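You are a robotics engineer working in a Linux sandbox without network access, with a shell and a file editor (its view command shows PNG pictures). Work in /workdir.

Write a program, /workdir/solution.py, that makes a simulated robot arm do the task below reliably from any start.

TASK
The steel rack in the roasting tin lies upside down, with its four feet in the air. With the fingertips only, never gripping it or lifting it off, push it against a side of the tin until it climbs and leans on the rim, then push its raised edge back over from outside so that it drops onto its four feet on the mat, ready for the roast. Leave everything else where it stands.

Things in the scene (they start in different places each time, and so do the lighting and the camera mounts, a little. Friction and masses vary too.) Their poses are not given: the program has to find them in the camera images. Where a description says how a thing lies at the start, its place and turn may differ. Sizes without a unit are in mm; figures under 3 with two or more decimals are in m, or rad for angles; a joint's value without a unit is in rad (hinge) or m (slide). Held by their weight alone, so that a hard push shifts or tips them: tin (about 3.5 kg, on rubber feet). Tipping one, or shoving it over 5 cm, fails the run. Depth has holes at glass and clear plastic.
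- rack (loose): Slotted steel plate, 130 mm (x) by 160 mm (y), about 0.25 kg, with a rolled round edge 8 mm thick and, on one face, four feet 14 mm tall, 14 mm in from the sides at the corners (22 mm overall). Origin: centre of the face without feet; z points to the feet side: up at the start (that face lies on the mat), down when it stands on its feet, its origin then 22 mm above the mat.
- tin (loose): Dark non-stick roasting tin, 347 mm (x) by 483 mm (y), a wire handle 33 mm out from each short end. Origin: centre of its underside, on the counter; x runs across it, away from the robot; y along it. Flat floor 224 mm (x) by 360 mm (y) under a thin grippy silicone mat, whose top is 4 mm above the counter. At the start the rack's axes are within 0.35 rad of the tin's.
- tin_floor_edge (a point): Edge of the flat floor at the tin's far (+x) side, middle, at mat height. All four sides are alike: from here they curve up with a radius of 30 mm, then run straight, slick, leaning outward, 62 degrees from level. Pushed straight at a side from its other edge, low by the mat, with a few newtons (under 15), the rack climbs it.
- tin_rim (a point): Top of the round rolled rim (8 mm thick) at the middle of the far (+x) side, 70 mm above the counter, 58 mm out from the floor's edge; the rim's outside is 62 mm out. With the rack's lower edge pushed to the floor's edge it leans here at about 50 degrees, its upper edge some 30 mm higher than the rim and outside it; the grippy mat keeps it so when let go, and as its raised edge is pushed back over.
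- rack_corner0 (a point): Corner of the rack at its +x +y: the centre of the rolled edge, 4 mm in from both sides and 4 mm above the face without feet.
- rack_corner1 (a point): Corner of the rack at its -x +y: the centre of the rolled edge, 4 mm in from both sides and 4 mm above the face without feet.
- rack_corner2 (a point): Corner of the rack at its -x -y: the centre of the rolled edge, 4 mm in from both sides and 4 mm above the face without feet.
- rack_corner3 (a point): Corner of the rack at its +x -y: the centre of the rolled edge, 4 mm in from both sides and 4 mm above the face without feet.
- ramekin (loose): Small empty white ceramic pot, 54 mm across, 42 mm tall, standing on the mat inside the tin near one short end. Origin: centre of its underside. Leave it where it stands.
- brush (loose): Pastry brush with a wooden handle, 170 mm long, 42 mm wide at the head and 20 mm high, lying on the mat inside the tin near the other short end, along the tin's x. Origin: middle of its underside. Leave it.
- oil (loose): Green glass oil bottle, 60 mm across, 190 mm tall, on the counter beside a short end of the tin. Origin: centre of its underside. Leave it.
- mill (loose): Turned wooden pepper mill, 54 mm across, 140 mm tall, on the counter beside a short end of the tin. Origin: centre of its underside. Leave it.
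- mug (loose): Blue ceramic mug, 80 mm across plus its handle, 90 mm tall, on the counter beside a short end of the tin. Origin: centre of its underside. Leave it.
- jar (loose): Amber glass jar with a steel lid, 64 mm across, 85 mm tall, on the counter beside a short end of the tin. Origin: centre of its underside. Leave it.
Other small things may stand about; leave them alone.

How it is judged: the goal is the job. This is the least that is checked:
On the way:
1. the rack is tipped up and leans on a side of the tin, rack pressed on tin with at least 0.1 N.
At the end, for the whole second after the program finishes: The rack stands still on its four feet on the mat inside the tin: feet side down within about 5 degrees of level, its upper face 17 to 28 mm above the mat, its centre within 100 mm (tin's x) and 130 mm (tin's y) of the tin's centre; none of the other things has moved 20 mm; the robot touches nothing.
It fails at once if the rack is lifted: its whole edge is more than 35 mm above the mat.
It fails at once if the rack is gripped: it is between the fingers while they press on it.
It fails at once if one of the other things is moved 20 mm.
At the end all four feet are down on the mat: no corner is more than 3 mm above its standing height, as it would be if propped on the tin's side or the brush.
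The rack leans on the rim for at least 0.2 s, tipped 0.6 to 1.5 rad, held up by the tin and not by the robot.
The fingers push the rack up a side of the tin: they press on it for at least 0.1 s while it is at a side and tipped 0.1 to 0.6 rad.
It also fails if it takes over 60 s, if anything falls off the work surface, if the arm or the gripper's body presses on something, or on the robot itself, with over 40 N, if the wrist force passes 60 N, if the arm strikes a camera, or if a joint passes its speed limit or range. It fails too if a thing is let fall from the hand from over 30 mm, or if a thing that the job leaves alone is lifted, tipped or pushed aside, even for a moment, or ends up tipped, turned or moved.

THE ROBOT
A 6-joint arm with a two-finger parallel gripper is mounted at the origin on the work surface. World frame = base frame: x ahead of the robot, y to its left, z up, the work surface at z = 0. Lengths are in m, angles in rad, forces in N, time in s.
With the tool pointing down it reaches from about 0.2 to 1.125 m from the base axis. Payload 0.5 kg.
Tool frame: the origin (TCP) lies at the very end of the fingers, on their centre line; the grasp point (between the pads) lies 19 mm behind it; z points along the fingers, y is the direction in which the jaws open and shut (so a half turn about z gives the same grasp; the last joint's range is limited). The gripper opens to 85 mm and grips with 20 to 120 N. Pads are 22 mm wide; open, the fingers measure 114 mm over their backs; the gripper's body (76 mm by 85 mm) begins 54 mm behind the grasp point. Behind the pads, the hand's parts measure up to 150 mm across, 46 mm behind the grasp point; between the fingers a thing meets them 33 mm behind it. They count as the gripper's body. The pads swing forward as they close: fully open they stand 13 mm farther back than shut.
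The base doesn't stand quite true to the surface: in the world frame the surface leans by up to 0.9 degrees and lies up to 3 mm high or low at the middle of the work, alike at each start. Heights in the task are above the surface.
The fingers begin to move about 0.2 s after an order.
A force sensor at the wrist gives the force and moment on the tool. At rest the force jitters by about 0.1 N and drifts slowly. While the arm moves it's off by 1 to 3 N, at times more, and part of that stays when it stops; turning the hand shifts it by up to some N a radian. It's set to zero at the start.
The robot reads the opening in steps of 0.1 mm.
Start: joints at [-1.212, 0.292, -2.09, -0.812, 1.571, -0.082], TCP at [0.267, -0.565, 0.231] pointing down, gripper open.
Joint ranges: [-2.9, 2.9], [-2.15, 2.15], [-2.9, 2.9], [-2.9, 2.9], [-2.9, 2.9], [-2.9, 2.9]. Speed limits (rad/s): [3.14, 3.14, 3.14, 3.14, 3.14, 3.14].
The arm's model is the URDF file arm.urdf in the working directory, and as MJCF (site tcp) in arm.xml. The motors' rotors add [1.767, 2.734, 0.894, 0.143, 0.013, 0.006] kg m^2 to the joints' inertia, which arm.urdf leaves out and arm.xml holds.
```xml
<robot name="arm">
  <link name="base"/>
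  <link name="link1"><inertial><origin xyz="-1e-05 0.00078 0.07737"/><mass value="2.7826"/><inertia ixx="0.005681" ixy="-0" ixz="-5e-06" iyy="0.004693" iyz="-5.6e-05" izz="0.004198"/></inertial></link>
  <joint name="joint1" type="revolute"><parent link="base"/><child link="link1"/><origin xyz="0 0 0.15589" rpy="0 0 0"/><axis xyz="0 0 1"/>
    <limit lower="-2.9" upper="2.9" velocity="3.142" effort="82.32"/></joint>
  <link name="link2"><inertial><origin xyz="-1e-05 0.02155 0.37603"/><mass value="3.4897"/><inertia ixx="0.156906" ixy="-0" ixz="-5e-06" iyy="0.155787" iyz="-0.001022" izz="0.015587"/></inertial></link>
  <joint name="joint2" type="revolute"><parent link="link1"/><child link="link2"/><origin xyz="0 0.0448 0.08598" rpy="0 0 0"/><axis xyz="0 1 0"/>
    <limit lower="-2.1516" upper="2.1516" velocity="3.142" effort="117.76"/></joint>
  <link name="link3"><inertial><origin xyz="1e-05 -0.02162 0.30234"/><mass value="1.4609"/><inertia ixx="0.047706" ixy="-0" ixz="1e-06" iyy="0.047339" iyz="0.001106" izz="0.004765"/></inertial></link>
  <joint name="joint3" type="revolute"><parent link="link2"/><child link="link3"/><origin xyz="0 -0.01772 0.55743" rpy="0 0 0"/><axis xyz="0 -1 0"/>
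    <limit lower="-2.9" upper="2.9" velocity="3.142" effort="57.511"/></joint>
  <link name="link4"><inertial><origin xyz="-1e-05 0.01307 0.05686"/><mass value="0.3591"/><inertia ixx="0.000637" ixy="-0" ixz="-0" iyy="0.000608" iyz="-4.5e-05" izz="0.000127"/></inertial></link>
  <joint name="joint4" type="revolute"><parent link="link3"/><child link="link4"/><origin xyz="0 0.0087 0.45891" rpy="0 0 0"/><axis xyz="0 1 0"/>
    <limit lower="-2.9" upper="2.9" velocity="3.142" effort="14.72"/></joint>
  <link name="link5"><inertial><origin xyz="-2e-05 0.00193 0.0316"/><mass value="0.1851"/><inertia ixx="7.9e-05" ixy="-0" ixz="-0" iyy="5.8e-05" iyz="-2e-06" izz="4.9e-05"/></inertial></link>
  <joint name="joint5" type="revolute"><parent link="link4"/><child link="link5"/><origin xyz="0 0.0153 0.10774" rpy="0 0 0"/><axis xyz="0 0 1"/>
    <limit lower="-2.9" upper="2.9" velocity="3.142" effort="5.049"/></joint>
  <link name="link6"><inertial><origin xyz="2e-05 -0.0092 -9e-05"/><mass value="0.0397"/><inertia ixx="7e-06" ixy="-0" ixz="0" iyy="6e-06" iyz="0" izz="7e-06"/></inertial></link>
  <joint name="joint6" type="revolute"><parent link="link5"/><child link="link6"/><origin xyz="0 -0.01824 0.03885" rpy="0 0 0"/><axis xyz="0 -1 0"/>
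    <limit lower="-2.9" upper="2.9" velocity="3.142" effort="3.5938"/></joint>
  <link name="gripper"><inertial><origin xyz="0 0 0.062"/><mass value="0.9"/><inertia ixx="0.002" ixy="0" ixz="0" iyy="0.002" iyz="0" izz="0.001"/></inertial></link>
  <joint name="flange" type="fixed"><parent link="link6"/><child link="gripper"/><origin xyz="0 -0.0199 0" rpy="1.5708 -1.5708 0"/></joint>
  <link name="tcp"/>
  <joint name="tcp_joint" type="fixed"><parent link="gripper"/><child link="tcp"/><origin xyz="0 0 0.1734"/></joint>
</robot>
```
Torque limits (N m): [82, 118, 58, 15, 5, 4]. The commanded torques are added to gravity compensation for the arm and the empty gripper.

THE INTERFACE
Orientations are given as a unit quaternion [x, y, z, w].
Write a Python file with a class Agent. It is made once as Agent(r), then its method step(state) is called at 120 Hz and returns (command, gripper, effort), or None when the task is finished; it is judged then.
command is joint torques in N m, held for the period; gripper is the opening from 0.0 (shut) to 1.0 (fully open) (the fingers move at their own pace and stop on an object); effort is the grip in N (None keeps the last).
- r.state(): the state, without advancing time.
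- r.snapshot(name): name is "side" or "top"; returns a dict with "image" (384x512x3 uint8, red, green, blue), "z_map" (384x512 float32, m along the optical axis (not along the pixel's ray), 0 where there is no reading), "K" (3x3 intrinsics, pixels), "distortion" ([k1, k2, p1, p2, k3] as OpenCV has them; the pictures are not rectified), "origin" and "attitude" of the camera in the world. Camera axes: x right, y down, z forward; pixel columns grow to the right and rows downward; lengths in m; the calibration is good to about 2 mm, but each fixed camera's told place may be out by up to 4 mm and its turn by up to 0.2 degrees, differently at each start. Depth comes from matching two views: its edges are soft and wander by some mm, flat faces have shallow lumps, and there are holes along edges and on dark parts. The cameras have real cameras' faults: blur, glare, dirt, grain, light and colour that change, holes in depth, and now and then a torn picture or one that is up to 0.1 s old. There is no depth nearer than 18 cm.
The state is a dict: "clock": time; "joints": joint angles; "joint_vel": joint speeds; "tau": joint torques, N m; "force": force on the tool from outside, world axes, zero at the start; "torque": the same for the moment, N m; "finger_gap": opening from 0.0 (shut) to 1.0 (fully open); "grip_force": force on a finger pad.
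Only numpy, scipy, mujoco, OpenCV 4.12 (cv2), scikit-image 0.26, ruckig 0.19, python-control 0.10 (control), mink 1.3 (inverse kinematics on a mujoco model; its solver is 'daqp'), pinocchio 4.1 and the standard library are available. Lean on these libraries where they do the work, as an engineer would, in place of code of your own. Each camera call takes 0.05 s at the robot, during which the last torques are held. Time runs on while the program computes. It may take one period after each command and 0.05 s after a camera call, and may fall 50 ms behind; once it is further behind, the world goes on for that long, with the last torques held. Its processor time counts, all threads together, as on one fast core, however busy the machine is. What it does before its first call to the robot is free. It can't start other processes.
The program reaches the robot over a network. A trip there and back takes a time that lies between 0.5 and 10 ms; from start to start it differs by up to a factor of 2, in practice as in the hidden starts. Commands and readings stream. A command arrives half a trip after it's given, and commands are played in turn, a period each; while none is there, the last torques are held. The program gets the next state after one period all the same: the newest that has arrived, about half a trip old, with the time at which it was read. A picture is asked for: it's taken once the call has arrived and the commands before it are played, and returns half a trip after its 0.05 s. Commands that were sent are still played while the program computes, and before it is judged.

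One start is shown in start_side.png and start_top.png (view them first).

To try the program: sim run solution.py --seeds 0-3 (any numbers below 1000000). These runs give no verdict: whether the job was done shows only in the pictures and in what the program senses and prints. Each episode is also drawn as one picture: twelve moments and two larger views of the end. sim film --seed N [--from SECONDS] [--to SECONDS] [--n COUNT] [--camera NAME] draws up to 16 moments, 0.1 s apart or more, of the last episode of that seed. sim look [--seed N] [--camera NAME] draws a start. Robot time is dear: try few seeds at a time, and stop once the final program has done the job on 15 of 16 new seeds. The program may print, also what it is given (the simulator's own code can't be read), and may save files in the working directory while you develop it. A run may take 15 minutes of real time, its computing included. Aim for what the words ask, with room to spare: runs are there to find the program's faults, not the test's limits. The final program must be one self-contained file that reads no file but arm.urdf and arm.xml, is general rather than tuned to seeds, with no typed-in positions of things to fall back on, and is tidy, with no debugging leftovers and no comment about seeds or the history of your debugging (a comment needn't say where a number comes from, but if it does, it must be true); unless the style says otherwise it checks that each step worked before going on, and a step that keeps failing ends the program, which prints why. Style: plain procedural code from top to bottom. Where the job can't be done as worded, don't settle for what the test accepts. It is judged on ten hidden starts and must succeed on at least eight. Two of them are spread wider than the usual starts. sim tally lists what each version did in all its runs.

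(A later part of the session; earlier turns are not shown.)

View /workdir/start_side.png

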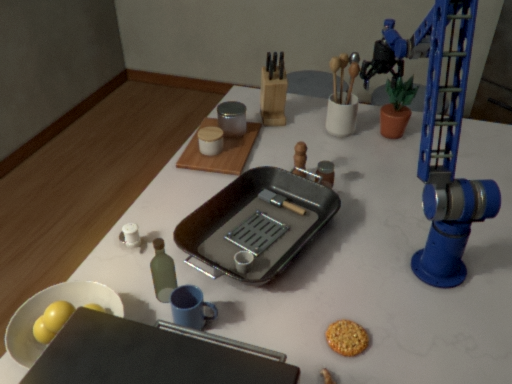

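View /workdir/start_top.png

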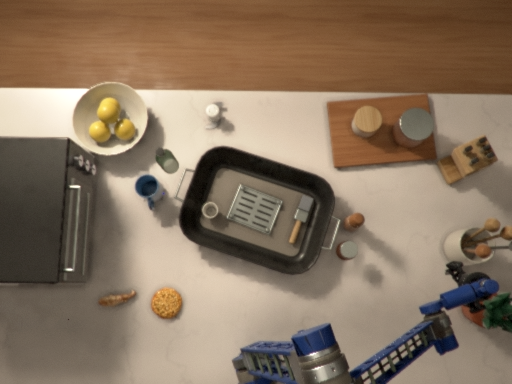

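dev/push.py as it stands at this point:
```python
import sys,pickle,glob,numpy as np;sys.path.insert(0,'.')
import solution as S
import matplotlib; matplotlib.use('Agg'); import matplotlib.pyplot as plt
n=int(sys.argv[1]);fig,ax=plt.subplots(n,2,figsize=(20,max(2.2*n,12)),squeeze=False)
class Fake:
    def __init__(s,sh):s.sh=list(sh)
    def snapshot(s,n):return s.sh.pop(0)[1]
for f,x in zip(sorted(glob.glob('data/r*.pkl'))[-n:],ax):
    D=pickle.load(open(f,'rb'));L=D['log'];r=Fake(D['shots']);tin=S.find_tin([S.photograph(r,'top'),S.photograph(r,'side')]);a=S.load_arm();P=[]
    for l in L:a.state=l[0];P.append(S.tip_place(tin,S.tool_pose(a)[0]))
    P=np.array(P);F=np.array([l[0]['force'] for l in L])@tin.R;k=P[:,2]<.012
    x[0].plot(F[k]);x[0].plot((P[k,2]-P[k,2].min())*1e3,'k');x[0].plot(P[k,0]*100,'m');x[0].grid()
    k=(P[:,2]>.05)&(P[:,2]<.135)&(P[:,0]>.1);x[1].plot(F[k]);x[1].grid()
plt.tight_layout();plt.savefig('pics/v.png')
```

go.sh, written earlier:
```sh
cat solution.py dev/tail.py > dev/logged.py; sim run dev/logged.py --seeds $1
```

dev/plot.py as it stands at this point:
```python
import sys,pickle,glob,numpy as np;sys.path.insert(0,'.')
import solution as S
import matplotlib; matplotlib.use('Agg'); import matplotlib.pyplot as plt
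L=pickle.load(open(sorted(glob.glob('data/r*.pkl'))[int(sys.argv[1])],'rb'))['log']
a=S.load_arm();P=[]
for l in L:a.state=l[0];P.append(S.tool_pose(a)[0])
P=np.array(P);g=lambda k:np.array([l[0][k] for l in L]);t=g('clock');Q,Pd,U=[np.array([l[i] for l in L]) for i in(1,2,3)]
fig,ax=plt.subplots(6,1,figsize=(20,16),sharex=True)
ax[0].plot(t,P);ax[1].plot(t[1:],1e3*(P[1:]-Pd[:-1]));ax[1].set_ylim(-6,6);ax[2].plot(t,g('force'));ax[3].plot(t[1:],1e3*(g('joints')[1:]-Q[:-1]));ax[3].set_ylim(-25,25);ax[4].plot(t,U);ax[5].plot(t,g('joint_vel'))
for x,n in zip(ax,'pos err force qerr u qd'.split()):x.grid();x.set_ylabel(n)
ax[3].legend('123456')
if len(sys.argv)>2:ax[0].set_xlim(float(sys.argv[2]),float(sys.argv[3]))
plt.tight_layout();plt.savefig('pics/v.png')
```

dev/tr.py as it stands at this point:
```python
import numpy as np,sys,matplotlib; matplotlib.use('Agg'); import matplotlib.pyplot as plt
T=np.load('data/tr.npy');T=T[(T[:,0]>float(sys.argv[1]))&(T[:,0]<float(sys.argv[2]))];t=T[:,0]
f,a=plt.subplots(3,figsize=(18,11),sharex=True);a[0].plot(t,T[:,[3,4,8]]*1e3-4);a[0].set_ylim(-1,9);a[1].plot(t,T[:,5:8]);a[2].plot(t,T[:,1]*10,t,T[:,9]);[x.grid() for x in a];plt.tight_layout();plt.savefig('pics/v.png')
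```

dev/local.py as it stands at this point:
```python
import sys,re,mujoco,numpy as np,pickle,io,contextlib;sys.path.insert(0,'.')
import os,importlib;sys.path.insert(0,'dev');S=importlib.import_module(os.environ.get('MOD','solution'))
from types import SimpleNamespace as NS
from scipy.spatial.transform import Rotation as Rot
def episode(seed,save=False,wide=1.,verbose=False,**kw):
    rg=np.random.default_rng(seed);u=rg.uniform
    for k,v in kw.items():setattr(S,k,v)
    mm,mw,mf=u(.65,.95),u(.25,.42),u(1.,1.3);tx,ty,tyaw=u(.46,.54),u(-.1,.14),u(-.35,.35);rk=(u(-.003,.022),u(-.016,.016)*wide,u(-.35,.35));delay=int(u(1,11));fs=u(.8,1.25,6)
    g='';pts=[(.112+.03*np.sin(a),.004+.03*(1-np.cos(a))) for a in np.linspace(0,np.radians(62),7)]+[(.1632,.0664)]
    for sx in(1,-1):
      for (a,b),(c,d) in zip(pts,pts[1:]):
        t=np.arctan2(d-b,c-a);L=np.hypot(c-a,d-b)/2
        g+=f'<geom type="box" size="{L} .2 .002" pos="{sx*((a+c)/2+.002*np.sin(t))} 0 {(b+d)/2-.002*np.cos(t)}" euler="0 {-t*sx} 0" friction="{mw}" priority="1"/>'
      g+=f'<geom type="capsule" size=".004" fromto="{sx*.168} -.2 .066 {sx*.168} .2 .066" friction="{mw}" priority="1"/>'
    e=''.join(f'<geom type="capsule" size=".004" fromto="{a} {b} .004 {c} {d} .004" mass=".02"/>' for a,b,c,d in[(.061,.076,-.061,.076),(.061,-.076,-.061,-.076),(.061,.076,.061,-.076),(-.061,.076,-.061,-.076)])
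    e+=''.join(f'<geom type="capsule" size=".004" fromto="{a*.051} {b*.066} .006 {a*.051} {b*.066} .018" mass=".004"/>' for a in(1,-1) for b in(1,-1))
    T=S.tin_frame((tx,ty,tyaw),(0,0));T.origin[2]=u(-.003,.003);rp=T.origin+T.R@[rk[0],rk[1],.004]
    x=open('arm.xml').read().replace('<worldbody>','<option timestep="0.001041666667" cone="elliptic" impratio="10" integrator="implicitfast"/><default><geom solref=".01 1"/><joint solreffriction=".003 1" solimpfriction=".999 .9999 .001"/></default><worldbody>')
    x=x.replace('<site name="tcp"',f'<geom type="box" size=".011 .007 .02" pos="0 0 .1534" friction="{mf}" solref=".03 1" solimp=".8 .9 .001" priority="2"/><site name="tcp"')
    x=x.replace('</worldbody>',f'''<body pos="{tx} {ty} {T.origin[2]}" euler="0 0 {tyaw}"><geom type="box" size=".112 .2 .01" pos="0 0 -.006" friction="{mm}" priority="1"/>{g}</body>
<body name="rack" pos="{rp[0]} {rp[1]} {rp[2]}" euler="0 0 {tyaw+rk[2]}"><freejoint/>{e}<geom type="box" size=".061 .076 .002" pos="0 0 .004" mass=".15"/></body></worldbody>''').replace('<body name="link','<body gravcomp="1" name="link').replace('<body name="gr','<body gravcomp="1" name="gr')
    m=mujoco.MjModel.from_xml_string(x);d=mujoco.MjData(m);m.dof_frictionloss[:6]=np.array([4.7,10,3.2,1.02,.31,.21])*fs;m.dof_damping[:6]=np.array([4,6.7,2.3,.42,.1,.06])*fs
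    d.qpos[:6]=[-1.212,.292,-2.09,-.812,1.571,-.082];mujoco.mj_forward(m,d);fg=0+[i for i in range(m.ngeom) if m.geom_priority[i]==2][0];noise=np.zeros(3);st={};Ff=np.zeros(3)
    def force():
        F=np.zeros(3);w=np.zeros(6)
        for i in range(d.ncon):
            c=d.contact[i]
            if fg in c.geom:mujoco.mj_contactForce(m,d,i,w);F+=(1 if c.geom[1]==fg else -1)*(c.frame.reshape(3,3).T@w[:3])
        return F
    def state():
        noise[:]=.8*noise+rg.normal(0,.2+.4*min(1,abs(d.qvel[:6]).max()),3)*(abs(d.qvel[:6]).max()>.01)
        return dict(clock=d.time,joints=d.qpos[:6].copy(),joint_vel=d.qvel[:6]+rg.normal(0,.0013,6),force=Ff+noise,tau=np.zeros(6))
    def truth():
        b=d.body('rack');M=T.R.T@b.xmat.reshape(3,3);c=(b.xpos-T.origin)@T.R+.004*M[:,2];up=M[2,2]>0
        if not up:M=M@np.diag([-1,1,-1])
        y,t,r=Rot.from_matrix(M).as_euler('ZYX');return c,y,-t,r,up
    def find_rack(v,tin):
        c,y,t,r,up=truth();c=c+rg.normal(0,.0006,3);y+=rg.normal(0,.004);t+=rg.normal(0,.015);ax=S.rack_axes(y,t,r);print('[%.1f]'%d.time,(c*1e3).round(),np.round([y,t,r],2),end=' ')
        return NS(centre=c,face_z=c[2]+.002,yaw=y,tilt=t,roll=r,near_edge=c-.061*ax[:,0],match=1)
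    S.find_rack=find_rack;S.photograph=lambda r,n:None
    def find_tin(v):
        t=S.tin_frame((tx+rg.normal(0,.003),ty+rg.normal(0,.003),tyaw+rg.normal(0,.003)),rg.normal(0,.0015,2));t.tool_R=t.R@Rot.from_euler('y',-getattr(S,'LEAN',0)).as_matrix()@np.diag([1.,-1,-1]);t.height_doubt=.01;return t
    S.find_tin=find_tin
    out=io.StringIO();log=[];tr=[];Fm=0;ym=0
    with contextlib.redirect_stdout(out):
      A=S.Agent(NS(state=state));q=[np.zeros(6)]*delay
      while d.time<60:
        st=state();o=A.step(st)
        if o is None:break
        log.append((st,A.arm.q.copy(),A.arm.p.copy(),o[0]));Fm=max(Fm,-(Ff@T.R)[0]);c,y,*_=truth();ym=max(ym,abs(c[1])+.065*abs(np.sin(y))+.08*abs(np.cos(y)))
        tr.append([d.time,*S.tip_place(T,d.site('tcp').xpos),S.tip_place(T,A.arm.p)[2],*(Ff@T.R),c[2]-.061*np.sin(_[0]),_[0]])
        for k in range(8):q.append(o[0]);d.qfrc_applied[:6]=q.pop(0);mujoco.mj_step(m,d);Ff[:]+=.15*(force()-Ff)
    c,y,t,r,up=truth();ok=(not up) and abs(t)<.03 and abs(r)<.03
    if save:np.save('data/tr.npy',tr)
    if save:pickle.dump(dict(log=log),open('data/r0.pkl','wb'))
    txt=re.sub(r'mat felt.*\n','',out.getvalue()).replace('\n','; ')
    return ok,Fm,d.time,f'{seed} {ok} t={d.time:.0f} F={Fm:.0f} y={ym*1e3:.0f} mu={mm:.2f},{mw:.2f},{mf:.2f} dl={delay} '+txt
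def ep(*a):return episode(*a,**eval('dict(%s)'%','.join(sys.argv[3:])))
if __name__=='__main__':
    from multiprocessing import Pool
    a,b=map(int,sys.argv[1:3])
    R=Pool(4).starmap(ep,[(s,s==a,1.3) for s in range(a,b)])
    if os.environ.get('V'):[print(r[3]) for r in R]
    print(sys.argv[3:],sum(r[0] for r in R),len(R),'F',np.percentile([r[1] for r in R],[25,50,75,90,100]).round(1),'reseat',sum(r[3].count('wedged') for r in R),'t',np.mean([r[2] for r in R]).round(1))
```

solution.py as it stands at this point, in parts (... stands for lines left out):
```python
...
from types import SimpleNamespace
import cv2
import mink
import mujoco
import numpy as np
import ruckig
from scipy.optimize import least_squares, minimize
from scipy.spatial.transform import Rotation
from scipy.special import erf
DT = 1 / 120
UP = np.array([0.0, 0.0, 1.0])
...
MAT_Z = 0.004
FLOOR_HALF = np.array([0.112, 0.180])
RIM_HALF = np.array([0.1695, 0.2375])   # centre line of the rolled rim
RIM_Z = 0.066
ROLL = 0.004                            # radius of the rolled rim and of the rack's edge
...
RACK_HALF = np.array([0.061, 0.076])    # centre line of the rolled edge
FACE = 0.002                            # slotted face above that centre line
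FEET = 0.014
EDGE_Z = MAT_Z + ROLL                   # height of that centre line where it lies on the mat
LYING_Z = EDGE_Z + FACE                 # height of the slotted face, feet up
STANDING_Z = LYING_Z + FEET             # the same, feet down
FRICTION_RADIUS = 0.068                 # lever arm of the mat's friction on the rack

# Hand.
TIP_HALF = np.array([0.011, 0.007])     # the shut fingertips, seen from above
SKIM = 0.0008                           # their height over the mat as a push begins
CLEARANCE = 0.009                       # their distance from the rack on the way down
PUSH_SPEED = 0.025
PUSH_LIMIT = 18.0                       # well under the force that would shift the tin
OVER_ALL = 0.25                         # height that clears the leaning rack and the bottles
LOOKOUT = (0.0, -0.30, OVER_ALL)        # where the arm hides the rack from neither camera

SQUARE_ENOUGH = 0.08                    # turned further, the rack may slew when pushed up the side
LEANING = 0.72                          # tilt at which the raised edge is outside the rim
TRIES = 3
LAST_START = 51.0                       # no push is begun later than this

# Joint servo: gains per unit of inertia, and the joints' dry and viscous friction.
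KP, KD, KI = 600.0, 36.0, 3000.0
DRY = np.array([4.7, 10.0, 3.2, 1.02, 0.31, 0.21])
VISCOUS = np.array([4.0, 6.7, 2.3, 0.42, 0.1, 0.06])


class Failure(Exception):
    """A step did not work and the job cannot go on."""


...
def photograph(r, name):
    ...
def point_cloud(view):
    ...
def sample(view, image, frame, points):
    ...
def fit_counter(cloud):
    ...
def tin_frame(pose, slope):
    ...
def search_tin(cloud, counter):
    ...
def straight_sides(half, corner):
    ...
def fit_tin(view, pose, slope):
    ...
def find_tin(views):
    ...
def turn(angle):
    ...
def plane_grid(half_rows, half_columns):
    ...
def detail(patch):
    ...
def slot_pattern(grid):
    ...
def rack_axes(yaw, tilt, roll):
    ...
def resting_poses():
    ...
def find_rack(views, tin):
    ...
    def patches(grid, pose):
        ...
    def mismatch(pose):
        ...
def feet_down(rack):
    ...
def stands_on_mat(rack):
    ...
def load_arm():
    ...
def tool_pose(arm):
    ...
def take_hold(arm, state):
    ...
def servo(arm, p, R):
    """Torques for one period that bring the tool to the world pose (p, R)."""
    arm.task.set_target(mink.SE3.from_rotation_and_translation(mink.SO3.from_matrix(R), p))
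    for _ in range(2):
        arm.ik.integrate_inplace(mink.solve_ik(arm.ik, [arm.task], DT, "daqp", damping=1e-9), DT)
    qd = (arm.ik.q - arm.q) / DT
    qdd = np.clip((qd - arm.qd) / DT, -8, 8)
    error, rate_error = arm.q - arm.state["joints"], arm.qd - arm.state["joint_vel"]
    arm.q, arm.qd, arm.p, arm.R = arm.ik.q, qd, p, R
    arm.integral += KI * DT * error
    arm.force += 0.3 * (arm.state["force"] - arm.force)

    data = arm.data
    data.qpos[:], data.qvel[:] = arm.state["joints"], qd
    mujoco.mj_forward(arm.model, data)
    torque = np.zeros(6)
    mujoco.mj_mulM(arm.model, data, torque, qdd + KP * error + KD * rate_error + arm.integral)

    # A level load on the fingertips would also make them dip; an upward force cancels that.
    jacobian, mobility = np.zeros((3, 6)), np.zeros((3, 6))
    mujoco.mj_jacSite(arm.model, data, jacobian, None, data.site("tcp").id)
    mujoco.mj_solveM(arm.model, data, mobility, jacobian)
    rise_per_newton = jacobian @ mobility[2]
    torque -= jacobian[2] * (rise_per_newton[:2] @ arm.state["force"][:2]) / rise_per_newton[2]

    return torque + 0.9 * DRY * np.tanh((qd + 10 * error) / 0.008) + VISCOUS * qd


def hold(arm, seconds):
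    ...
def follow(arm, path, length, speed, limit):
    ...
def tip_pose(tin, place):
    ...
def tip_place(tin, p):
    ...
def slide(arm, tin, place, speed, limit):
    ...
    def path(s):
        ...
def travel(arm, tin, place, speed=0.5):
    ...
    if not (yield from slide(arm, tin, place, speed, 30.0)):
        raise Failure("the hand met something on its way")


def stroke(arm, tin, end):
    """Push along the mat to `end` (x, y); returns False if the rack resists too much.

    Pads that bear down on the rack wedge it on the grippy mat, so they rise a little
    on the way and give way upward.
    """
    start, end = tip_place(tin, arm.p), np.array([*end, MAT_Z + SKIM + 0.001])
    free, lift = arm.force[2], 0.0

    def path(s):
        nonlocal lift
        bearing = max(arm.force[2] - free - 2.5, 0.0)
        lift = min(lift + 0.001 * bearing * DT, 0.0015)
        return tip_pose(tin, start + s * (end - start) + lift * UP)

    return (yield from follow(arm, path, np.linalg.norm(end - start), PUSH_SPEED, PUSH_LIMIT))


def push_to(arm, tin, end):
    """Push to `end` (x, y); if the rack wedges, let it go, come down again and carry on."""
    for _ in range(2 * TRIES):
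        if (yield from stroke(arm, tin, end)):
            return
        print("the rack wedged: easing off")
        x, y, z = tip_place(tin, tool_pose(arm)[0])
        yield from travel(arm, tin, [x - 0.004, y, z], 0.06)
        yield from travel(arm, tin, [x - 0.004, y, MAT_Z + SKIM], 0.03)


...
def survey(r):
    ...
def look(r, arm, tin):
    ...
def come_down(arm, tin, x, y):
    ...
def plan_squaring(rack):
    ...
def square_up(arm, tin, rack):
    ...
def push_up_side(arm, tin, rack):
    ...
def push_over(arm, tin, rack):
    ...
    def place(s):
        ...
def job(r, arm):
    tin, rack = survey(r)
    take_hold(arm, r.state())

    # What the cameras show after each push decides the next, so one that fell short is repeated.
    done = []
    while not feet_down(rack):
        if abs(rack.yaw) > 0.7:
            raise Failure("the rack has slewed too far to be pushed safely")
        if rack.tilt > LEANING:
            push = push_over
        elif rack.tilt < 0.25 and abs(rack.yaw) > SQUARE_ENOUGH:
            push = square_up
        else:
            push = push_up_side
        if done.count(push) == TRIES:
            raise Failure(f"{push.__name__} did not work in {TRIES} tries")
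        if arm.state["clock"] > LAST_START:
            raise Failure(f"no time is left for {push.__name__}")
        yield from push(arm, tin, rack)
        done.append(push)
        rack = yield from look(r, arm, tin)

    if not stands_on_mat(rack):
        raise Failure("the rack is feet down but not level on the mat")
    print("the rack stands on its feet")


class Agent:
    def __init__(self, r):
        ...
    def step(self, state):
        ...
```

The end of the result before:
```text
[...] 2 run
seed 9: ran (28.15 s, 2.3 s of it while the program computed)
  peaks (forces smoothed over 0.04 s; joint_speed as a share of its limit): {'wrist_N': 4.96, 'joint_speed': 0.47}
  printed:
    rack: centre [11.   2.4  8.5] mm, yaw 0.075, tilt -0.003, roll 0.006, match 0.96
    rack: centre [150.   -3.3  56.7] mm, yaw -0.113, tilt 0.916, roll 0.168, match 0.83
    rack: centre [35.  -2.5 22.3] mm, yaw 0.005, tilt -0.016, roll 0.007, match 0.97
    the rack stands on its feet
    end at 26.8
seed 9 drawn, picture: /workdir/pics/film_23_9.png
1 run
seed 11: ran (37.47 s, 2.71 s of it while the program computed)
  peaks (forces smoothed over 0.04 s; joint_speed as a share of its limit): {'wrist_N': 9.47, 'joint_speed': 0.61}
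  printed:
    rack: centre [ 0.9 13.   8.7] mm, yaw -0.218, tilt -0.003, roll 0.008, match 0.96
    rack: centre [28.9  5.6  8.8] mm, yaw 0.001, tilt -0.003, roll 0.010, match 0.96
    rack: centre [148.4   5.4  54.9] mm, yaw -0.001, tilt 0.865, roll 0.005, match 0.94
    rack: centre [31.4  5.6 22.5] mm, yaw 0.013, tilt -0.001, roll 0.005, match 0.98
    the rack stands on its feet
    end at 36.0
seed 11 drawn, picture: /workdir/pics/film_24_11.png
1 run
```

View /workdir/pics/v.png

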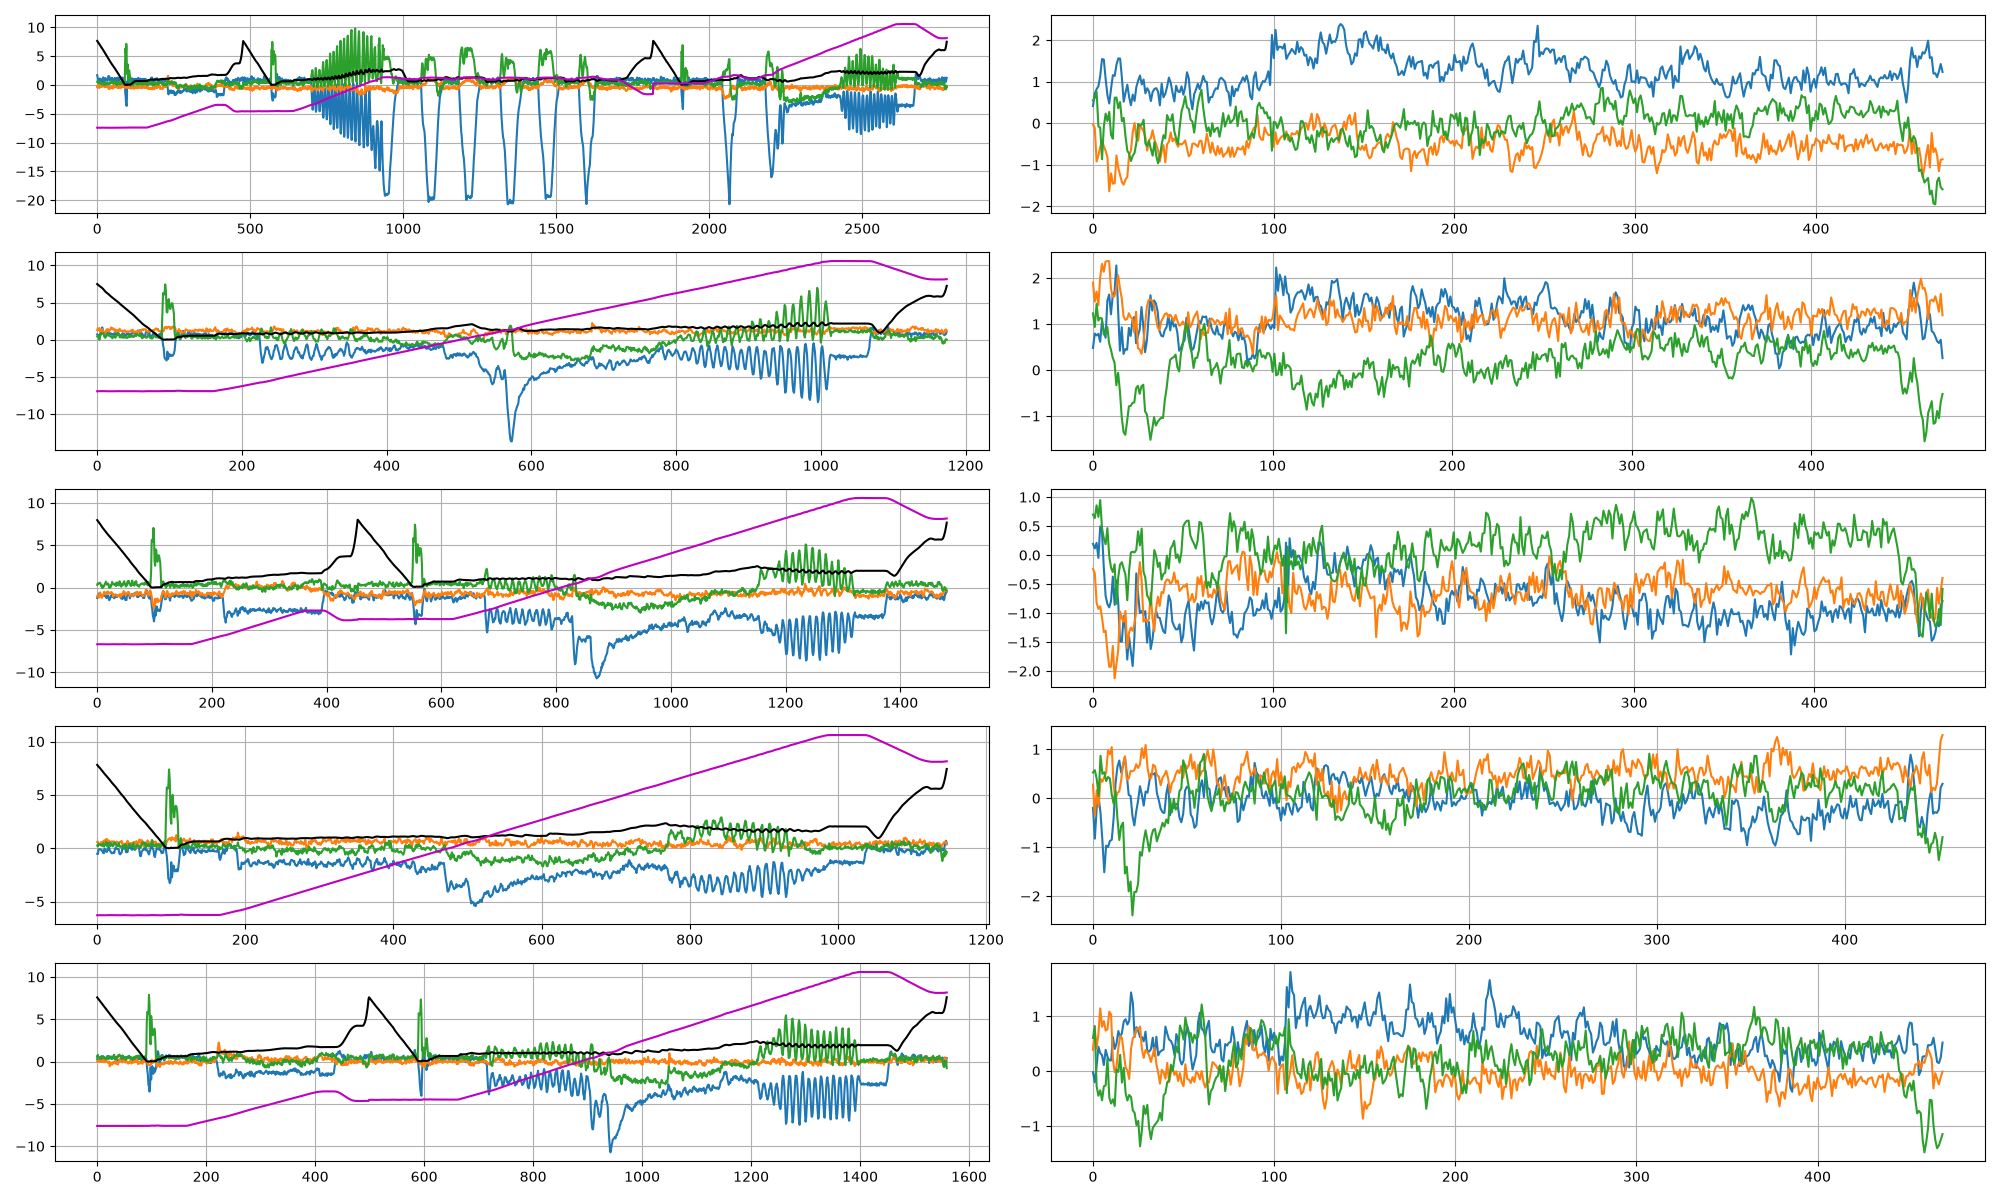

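```bash
cd /workdir; cat > dev/zoom.py <<'E'
import sys,pickle,glob,numpy as np;sys.path.insert(0,'.')
import solution as S
import matplotlib; matplotlib.use('Agg'); import matplotlib.pyplot as plt
class Fake:
    def __init__(s,sh):s.sh=list(sh)
    def snapshot(s,n):return s.sh.pop(0)[1]
fs=sorted(glob.glob('data/r*.pkl'));R=[]
for f in fs[-10:]:
    D=pickle.load(open(f,'rb'));R.append((D['log'][-1][0]['clock'],D))
R=[D for t,D in R if t>45];fig,ax=plt.subplots(4,1,figsize=(20,16));i=0
for D in R:
    L=D['log'];r=Fake(D['shots']);tin=S.find_tin([S.photograph(r,'top'),S.photograph(r,'side')]);a=S.load_arm();P=[];pit=[]
    for l in L:a.state=l[0];p,M=S.tool_pose(a);P.append(S.tip_place(tin,p));pit.append(M[:,2]@tin.R[:,0])
    P=np.array(P);Pd=np.array([S.tip_place(tin,l[2]) for l in L]);F=np.array([l[0]['force'] for l in L])@tin.R;k=np.nonzero((P[:,2]<.009)&(P[:,0]>0)&(P[:,0]<.035))[0];z0=P[:,2].min()
    for kk in (k[:450],k[-450:]):
        x=ax[i];i+=1;x.plot(F[kk]);x.plot((P[kk,2]-z0)*5e3,'k',(Pd[kk,2]-z0)*5e3,'k--',P[kk,0]*1e3,'m',Pd[kk,0]*1e3,'m--');x.grid()
plt.tight_layout();plt.savefig('pics/v.png')
E
python dev/zoom.py
```

View /workdir/pics/v.png

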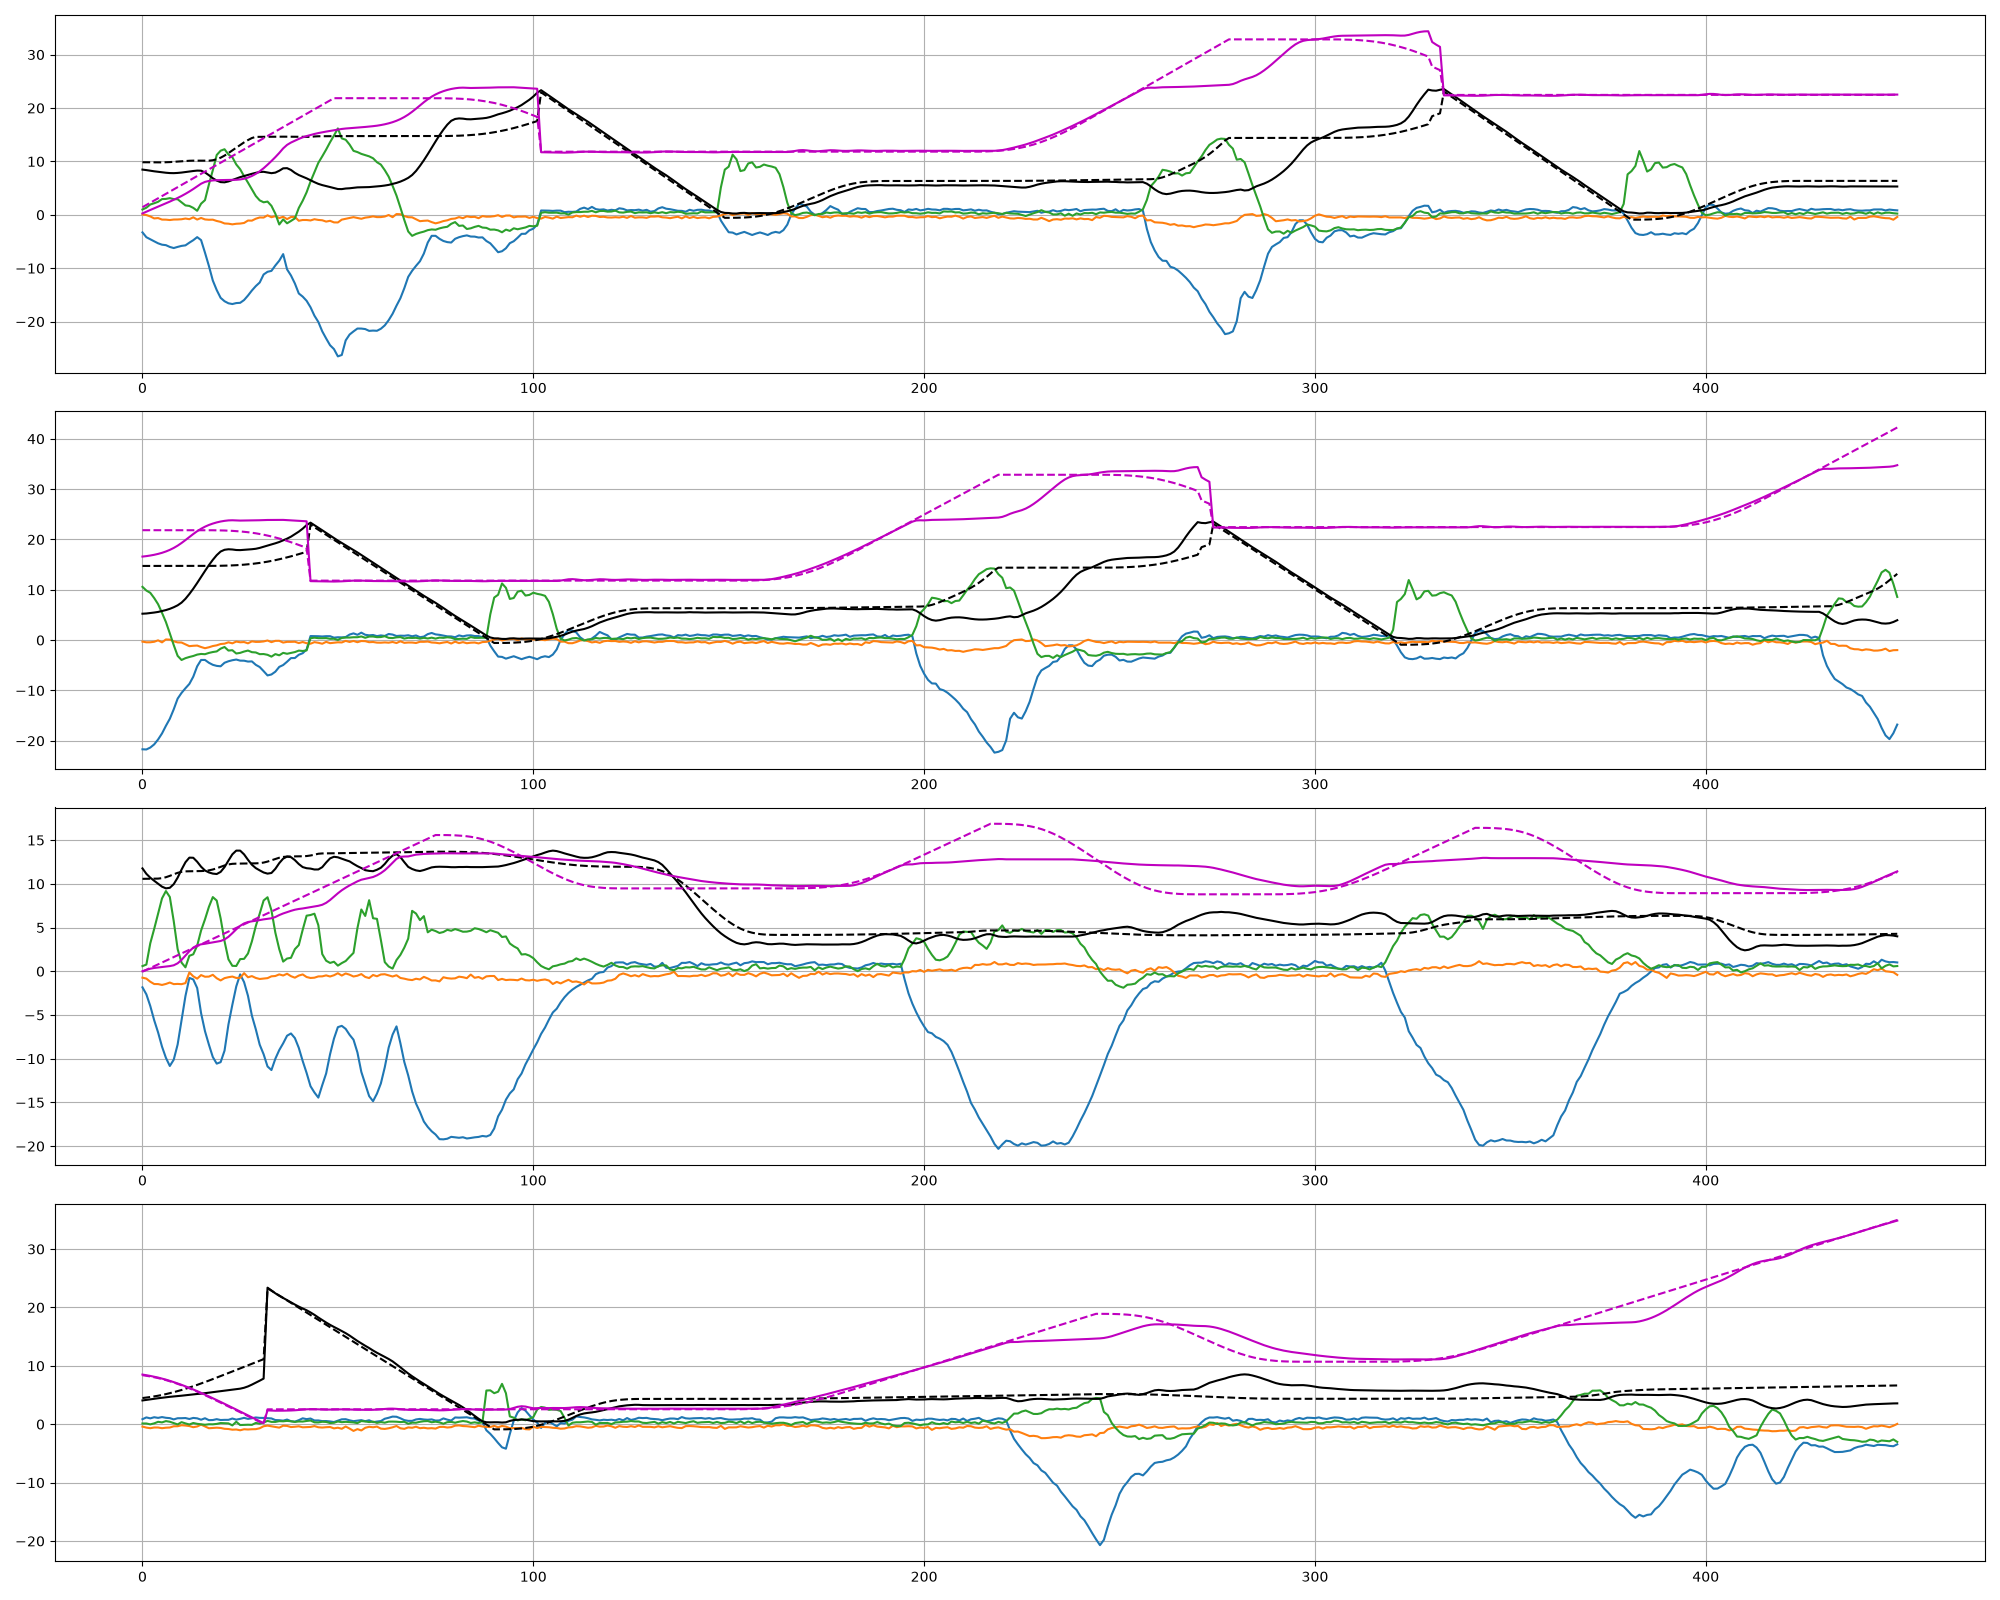

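```bash
cd /workdir; export OMP_NUM_THREADS=1; python - <<'E'
def rep(a,b):
    global s
    assert s.count(a)==1,a
    s=s.replace(a,b)
s=open('solution.py').read()
rep("torque -= jacobian[2]","torque -= DEC*jacobian[2]")
rep("VISCOUS = np","DEC,RISE,RHO,GL,TH,LM,X0,XL,RAMP=0,.0018,0,.001,2.5,.0008,-.004,.02,0.\nPUSH_SPEED,PUSH_LIMIT,SKIM=.04,26,.0008\nVISCOUS = np")
rep("SKIM + 0.001]","SKIM + RAMP]")
rep("free - 2.5","free - TH")
rep("0.001 * bearing * DT, 0.0015)","GL * bearing * DT, LM)")
rep("return tip_pose(tin, start + s * (end - start) + lift * UP)","""place = start + s * (end - start)
        rise = RISE * np.clip((place[0] - max(start[0], X0)) / XL, 0, 1)
        arm.lag = getattr(arm,'lag',0); arm.lag += 0.5*(max(0, (arm.p - tool_pose(arm)[0]) @ tin.R[:, 0])-arm.lag)
        return tip_pose(tin, place + (lift + rise + RHO * arm.lag) * UP)""")
open('dev/exp.py','w').write(s)
s=open('dev/local.py').read()
rep("u(.65,.95),u(.25,.42)","u(.65,.9),u(.33,.48)")
rep("force=Ff+noise","force=Fq.pop(0)+noise")
rep("    def state():\n","    Fq=[np.zeros(3)]*2;f0=m.geom_friction[:,0].copy();tg=m.geom_priority==1\n    def state():\n        Fq.append(Ff.copy());m.geom_friction[tg,0]=f0[tg]*(1+.2*np.exp(-np.linalg.norm(d.qvel[6:9])/.004))\n")
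rep("Fm=max(Fm,-(Ff@T.R)[0])","Fm=max(Fm,-(Ff@T.R)[0]*(c[0]>.06 if log[1:] else 0))")
open('dev/local.py','w').write(s)
E
export MOD=exp; for o in "RISE=0 RAMP=.0005 SKIM=.0012 LM=.0015 PUSH_SPEED=.05" "RISE=0 RAMP=.001 LM=.0015 DEC=1 PUSH_SPEED=.025 PUSH_LIMIT=18" "" "DEC=.5" "RHO=.2" "RHO=.35" "PUSH_SPEED=.06" "PUSH_SPEED=.025" "X0=0 XL=.014" "RISE=.0024 LM=.0002" "RISE=.001 RHO=.25 LM=.001"; do python dev/local.py 0 24 $o; done
```

```text
['RISE=0', 'RAMP=.0005', 'SKIM=.0012', 'LM=.0015', 'PUSH_SPEED=.05'] 24 24 F [11.5 18.3 26.  30.6 34.4] reseat 49 t 28.8
['RISE=0', 'RAMP=.001', 'LM=.0015', 'DEC=1', 'PUSH_SPEED=.025', 'PUSH_LIMIT=18'] 24 24 F [10.9 13.9 15.6 16.1 17.5] reseat 2 t 30.1
[] 24 24 F [10.7 24.5 25.6 26.2 26.7] reseat 44 t 29.2
['DEC=.5'] 24 24 F [11.8 16.2 22.  25.1 27.3] reseat 9 t 27.6
['RHO=.2'] 24 24 F [10.6 23.  24.8 25.7 26.5] reseat 22 t 28.3
['RHO=.35'] 24 24 F [10.  14.8 21.5 24.1 32.4] reseat 10 t 27.7
['PUSH_SPEED=.06'] 24 24 F [ 9.1 18.9 27.7 28.2 41.6] reseat 40 t 28.0
['PUSH_SPEED=.025'] 24 24 F [21.8 23.5 23.8 24.5 25.2] reseat 57 t 33.2
['X0=0', 'XL=.014'] 24 24 F [10.2 25.  25.7 26.5 26.6] reseat 48 t 29.8
['RISE=.0024', 'LM=.0002'] 23 24 F [10.3 24.6 25.5 26.3 27.6] reseat 90 t 33.0
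['RISE=.001', 'RHO=.25', 'LM=.001'] 24 24 F [14.6 20.6 23.9 24.5 27.9] reseat 18 t 28.0
```

```bash
cd /workdir; for o in "DEC,RISE=.5,.0016" "DEC,RISE,RHO=0,.0016,.25"; do (sed 's/^    yield from hold(arm, 0.2)\n    yield from travel/XX/' dev/exp.py; echo "$o"; cat <<'E'
_p=push_to
def push_to(arm,tin,end):
    yield from _p(arm,tin,end)
    if end[0]>.1: raise Failure('test over')
E
cat dev/tail.py) > dev/logged.py; sim run dev/logged.py --seeds 4; done; python dev/push.py 2
```

View /workdir/pics/v.png

```text
seed 4: ran (21.14 s, 1.62 s of it while the program computed)
  peaks (forces smoothed over 0.04 s; joint_speed as a share of its limit): {'wrist_N': 19.52, 'joint_speed': 0.6}
  printed:
    rack: centre [2.6 5.1 7.8] mm, yaw -0.181, tilt -0.017, roll 0.015, match 0.96
    rack: centre [28.5  0.5  7.4] mm, yaw -0.011, tilt -0.016, roll 0.027, match 0.96
    stopped: test over
    end at 19.8
seed 4 drawn, picture: /workdir/pics/film_25_4.png
1 run
seed 4: ran (22.17 s, 1.54 s of it while the program computed)
  peaks (forces smoothed over 0.04 s; joint_speed as a share of its limit): {'wrist_N': 32.4, 'joint_speed': 0.6}
  printed:
    rack: centre [2.6 5.1 7.8] mm, yaw -0.181, tilt -0.017, roll 0.015, match 0.96
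    rack: centre [28.4  0.6  7.5] mm, yaw -0.011, tilt -0.013, roll 0.025, match 0.96
    the rack wedged: easing off
    stopped: test over
    end at 20.9
seed 4 drawn, picture: /workdir/pics/film_26_4.png
1 run
```

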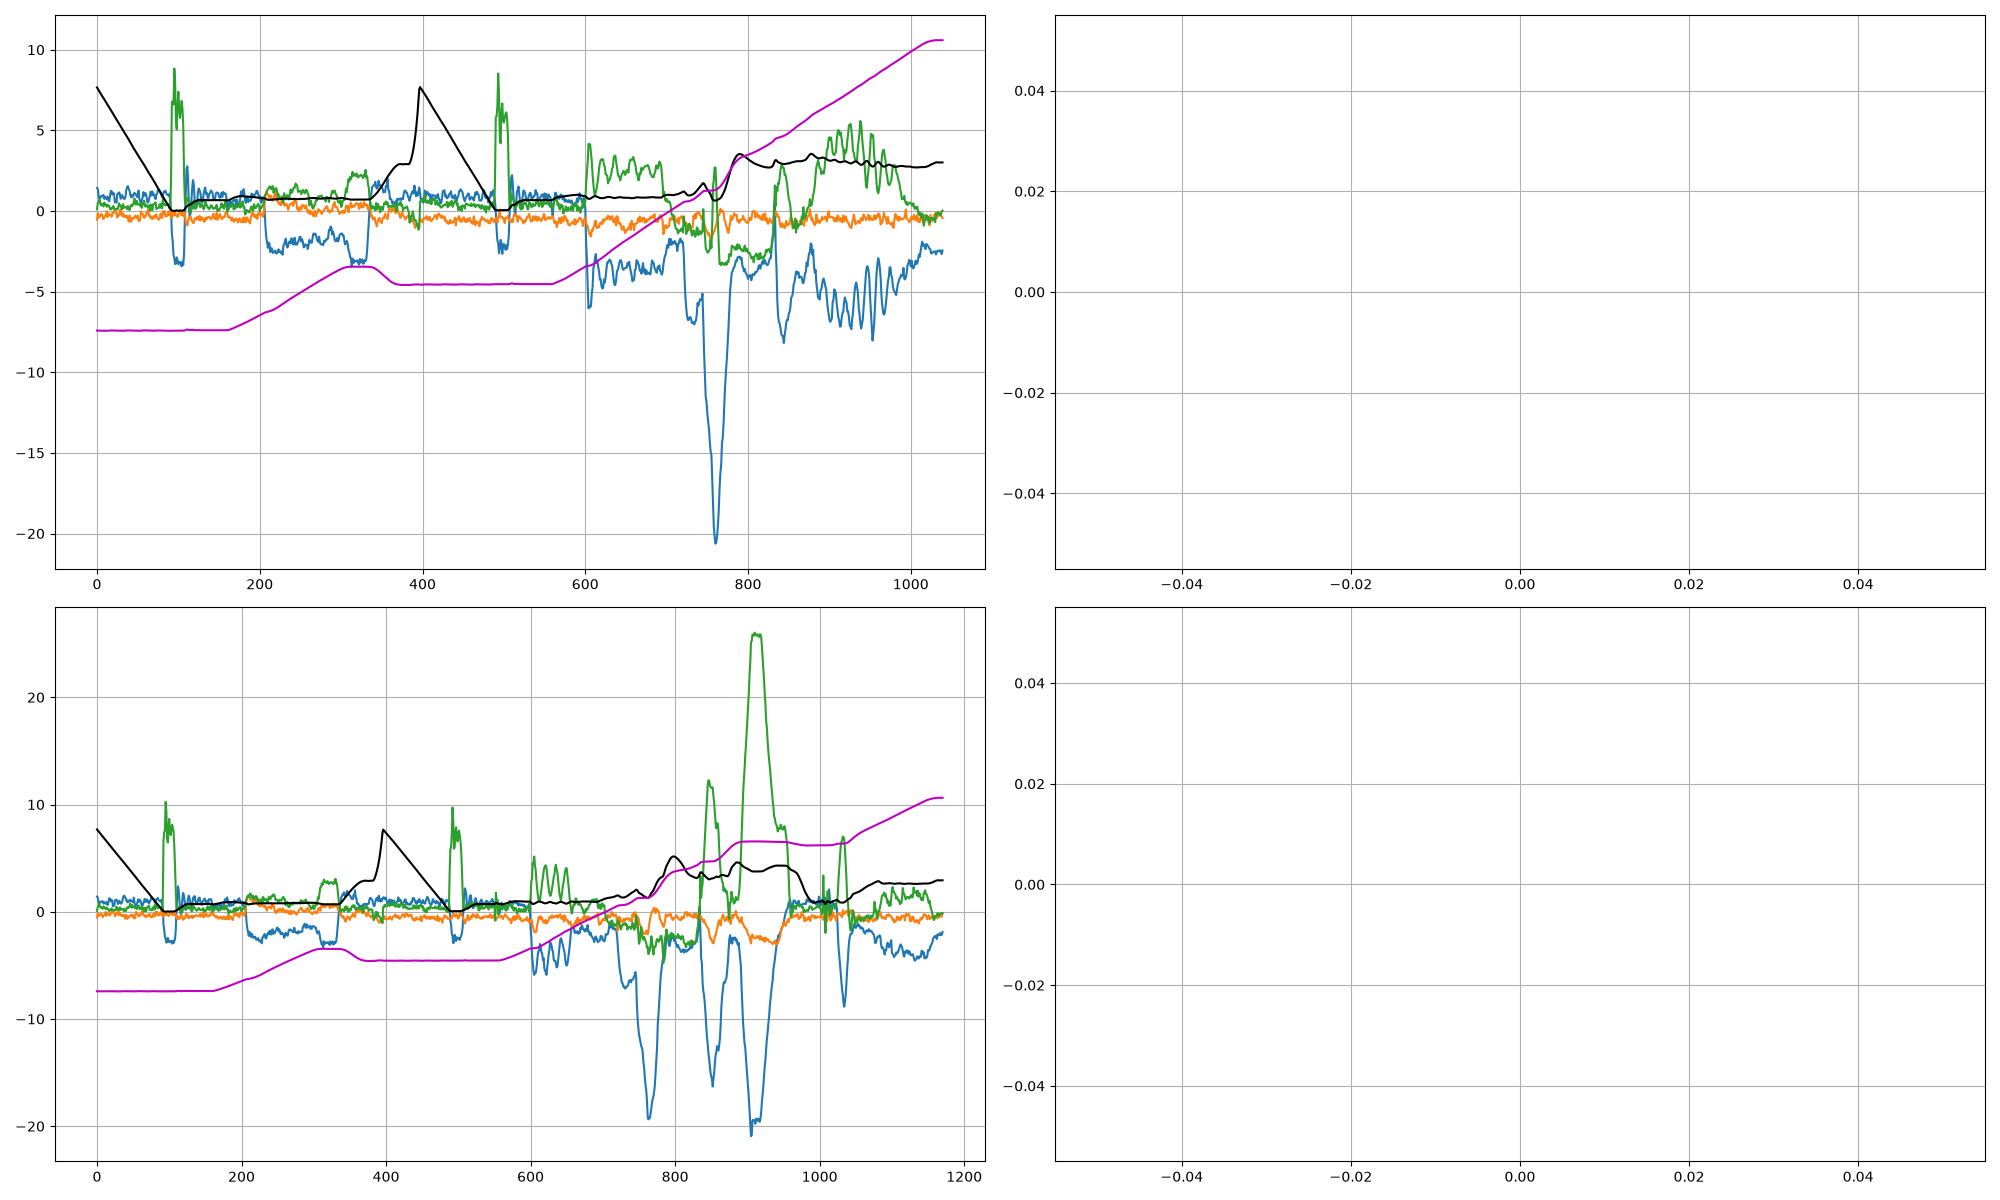

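```bash
cd /workdir; export OMP_NUM_THREADS=1; python - <<'E'
def rep(a,b):
    global s
    assert s.count(a)==1,a
    s=s.replace(a,b)
s=open('solution.py').read()
rep("torque -= jacobian[2]","torque -= 0.6 * jacobian[2]")
rep("an upward force cancels that.","an upward force cancels\n    # most of that (all of it would make the force loop ring).")
a=s.index("    Pads that bear down");b=s.index("def push_to")
s=s[:a]+'''    Pads that bear down on the rack wedge it on the grippy mat, so they rise a little while
    its far edge is on the steep end of the side's curve, and give way upward.
    """
    start, end = tip_place(tin, arm.p), np.array([*end, MAT_Z + SKIM])
    curve_met = max(start[0], FLOOR_HALF[0] + 0.010 - 2 * RACK_HALF[0] - ROLL)
    free, give = arm.force[2], 0.0

    def path(s):
        nonlocal give
        bearing = max(arm.force[2] - free - 2.5, 0.0)
        give = min(give + 0.001 * bearing * DT, 0.0008)
        place = start + s * (end - start)
        rise = np.interp(place[0] - curve_met, [0.0, 0.020], [0.0, 0.0013])
        return tip_pose(tin, place + (rise + give) * UP)

    return (yield from follow(arm, path, np.linalg.norm(end - start), PUSH_SPEED, PUSH_LIMIT))


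'''+s[b:]
rep("PUSH_SPEED = 0.025","PUSH_SPEED = 0.04")
rep("PUSH_LIMIT = 18.0                       # well under the force that would shift the tin","PUSH_LIMIT = 27.0                       # less than the tin weighs, so its rubber feet hold")
s=s.replace("[x - 0.004, y,","[x - 0.006, y,")
rep("range(2 * TRIES)","range(TRIES + 1)")
rep('''        rack = yield from look(r, arm, tin)

''','''        rack = yield from look(r, arm, tin)

''')
open('solution.py','w').write(s)
E
python dev/local.py 0 32; bash dev/go.sh 100-105 | grep -v drawn
```

```text
[] 32 32 F [11.5 14.7 20.6 22.1 26.5] reseat 4 t 27.3
seed 100: ran (34.62 s, 3.08 s of it while the program computed)
  peaks (forces smoothed over 0.04 s; joint_speed as a share of its limit): {'wrist_N': 7.29, 'joint_speed': 0.47}
  printed:
    rack: centre [19.1  3.   9.3] mm, yaw 0.249, tilt -0.018, roll 0.015, match 0.96
    rack: centre [46.8 -1.3  9.2] mm, yaw 0.005, tilt -0.008, roll 0.005, match 0.97
    rack: centre [148.4  -1.9  54.3] mm, yaw -0.005, tilt 0.863, roll 0.009, match 0.94
    rack: centre [30.7 -1.4 23.1] mm, yaw 0.004, tilt -0.009, roll 0.002, match 0.98
    the rack stands on its feet
    end at 33.2
seed 101: ran (25.8 s, 2.34 s of it while the program computed)
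  peaks (forces smoothed over 0.04 s; joint_speed as a share of its limit): {'wrist_N': 8.01, 'joint_speed': 0.44}
  printed:
    rack: centre [ 4.9 12.7  6.1] mm, yaw -0.079, tilt -0.009, roll 0.010, match 0.96
    rack: centre [150.   19.9  53.8] mm, yaw -0.011, tilt 0.879, roll 0.024, match 0.89
    rack: centre [34.7 19.5 19.7] mm, yaw 0.012, tilt 0.009, roll 0.008, match 0.98
    the rack stands on its feet
    end at 24.4
seed 102: ran (34.12 s, 2.9 s of it while the program computed)
  peaks (forces smoothed over 0.04 s; joint_speed as a share of its limit): {'wrist_N': 9.41, 'joint_speed': 0.52}
  printed:
    rack: centre [11.1  5.4  7.3] mm, yaw -0.261, tilt -0.002, roll 0.007, match 0.96
    rack: centre [49.  -0.   7.9] mm, yaw 0.029, tilt -0.005, roll 0.010, match 0.96
    rack: centre [150.6  -2.4  55.7] mm, yaw -0.010, tilt 0.902, roll 0.017, match 0.91
    rack: centre [36.1 -1.6 21.8] mm, yaw 0.005, tilt -0.001, roll -0.002, match 0.98
    the rack stands on its feet
    end at 32.7
seed 103: ran (33.99 s, 3.08 s of it while the program computed)
  peaks (forces smoothed over 0.04 s; joint_speed as a share of its limit): {'wrist_N': 8.18, 'joint_speed': 0.57}
  printed:
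    rack: centre [ 16.9 -12.    7.8] mm, yaw 0.097, tilt 0.005, roll 0.009, match 0.97
    rack: centre [ 36.9 -12.6   7.2] mm, yaw -0.018, tilt -0.013, roll 0.007, match 0.96
    rack: centre [149.5 -13.3  53.4] mm, yaw -0.068, tilt 0.874, roll 0.102, match 0.82
    rack: centre [ 33.2 -12.8  21.6] mm, yaw 0.010, tilt -0.007, roll 0.009, match 0.98
    the rack stands on its feet
    end at 32.5
seed 104: ran (25.91 s, 2.2 s of it while the program computed)
  peaks (forces smoothed over 0.04 s; joint_speed as a share of its limit): {'wrist_N': 7.38, 'joint_speed': 0.44}
  printed:
    rack: centre [6.2 7.9 8.5] mm, yaw -0.049, tilt -0.007, roll 0.012, match 0.96
    rack: centre [146.1  12.4  53.9] mm, yaw 0.003, tilt 0.840, roll -0.007, match 0.93
    rack: centre [27.9 12.3 22.5] mm, yaw 0.009, tilt -0.009, roll -0.000, match 0.98
    the rack stands on its feet
    end at 24.6
seed 105: ran (25.54 s, 2.18 s of it while the program computed)
  peaks (forces smoothed over 0.04 s; joint_speed as a share of its limit): {'wrist_N': 8.87, 'joint_speed': 0.4}
  printed:
    rack: centre [ 7.  -8.8  7. ] mm, yaw 0.024, tilt -0.005, roll 0.000, match 0.96
    rack: centre [149.2 -10.6  53.9] mm, yaw -0.012, tilt 0.882, roll 0.028, match 0.91
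    rack: centre [ 32.9 -10.5  21. ] mm, yaw 0.005, tilt -0.005, roll 0.001, match 0.98
    the rack stands on its feet
    end at 24.2
6 run
```

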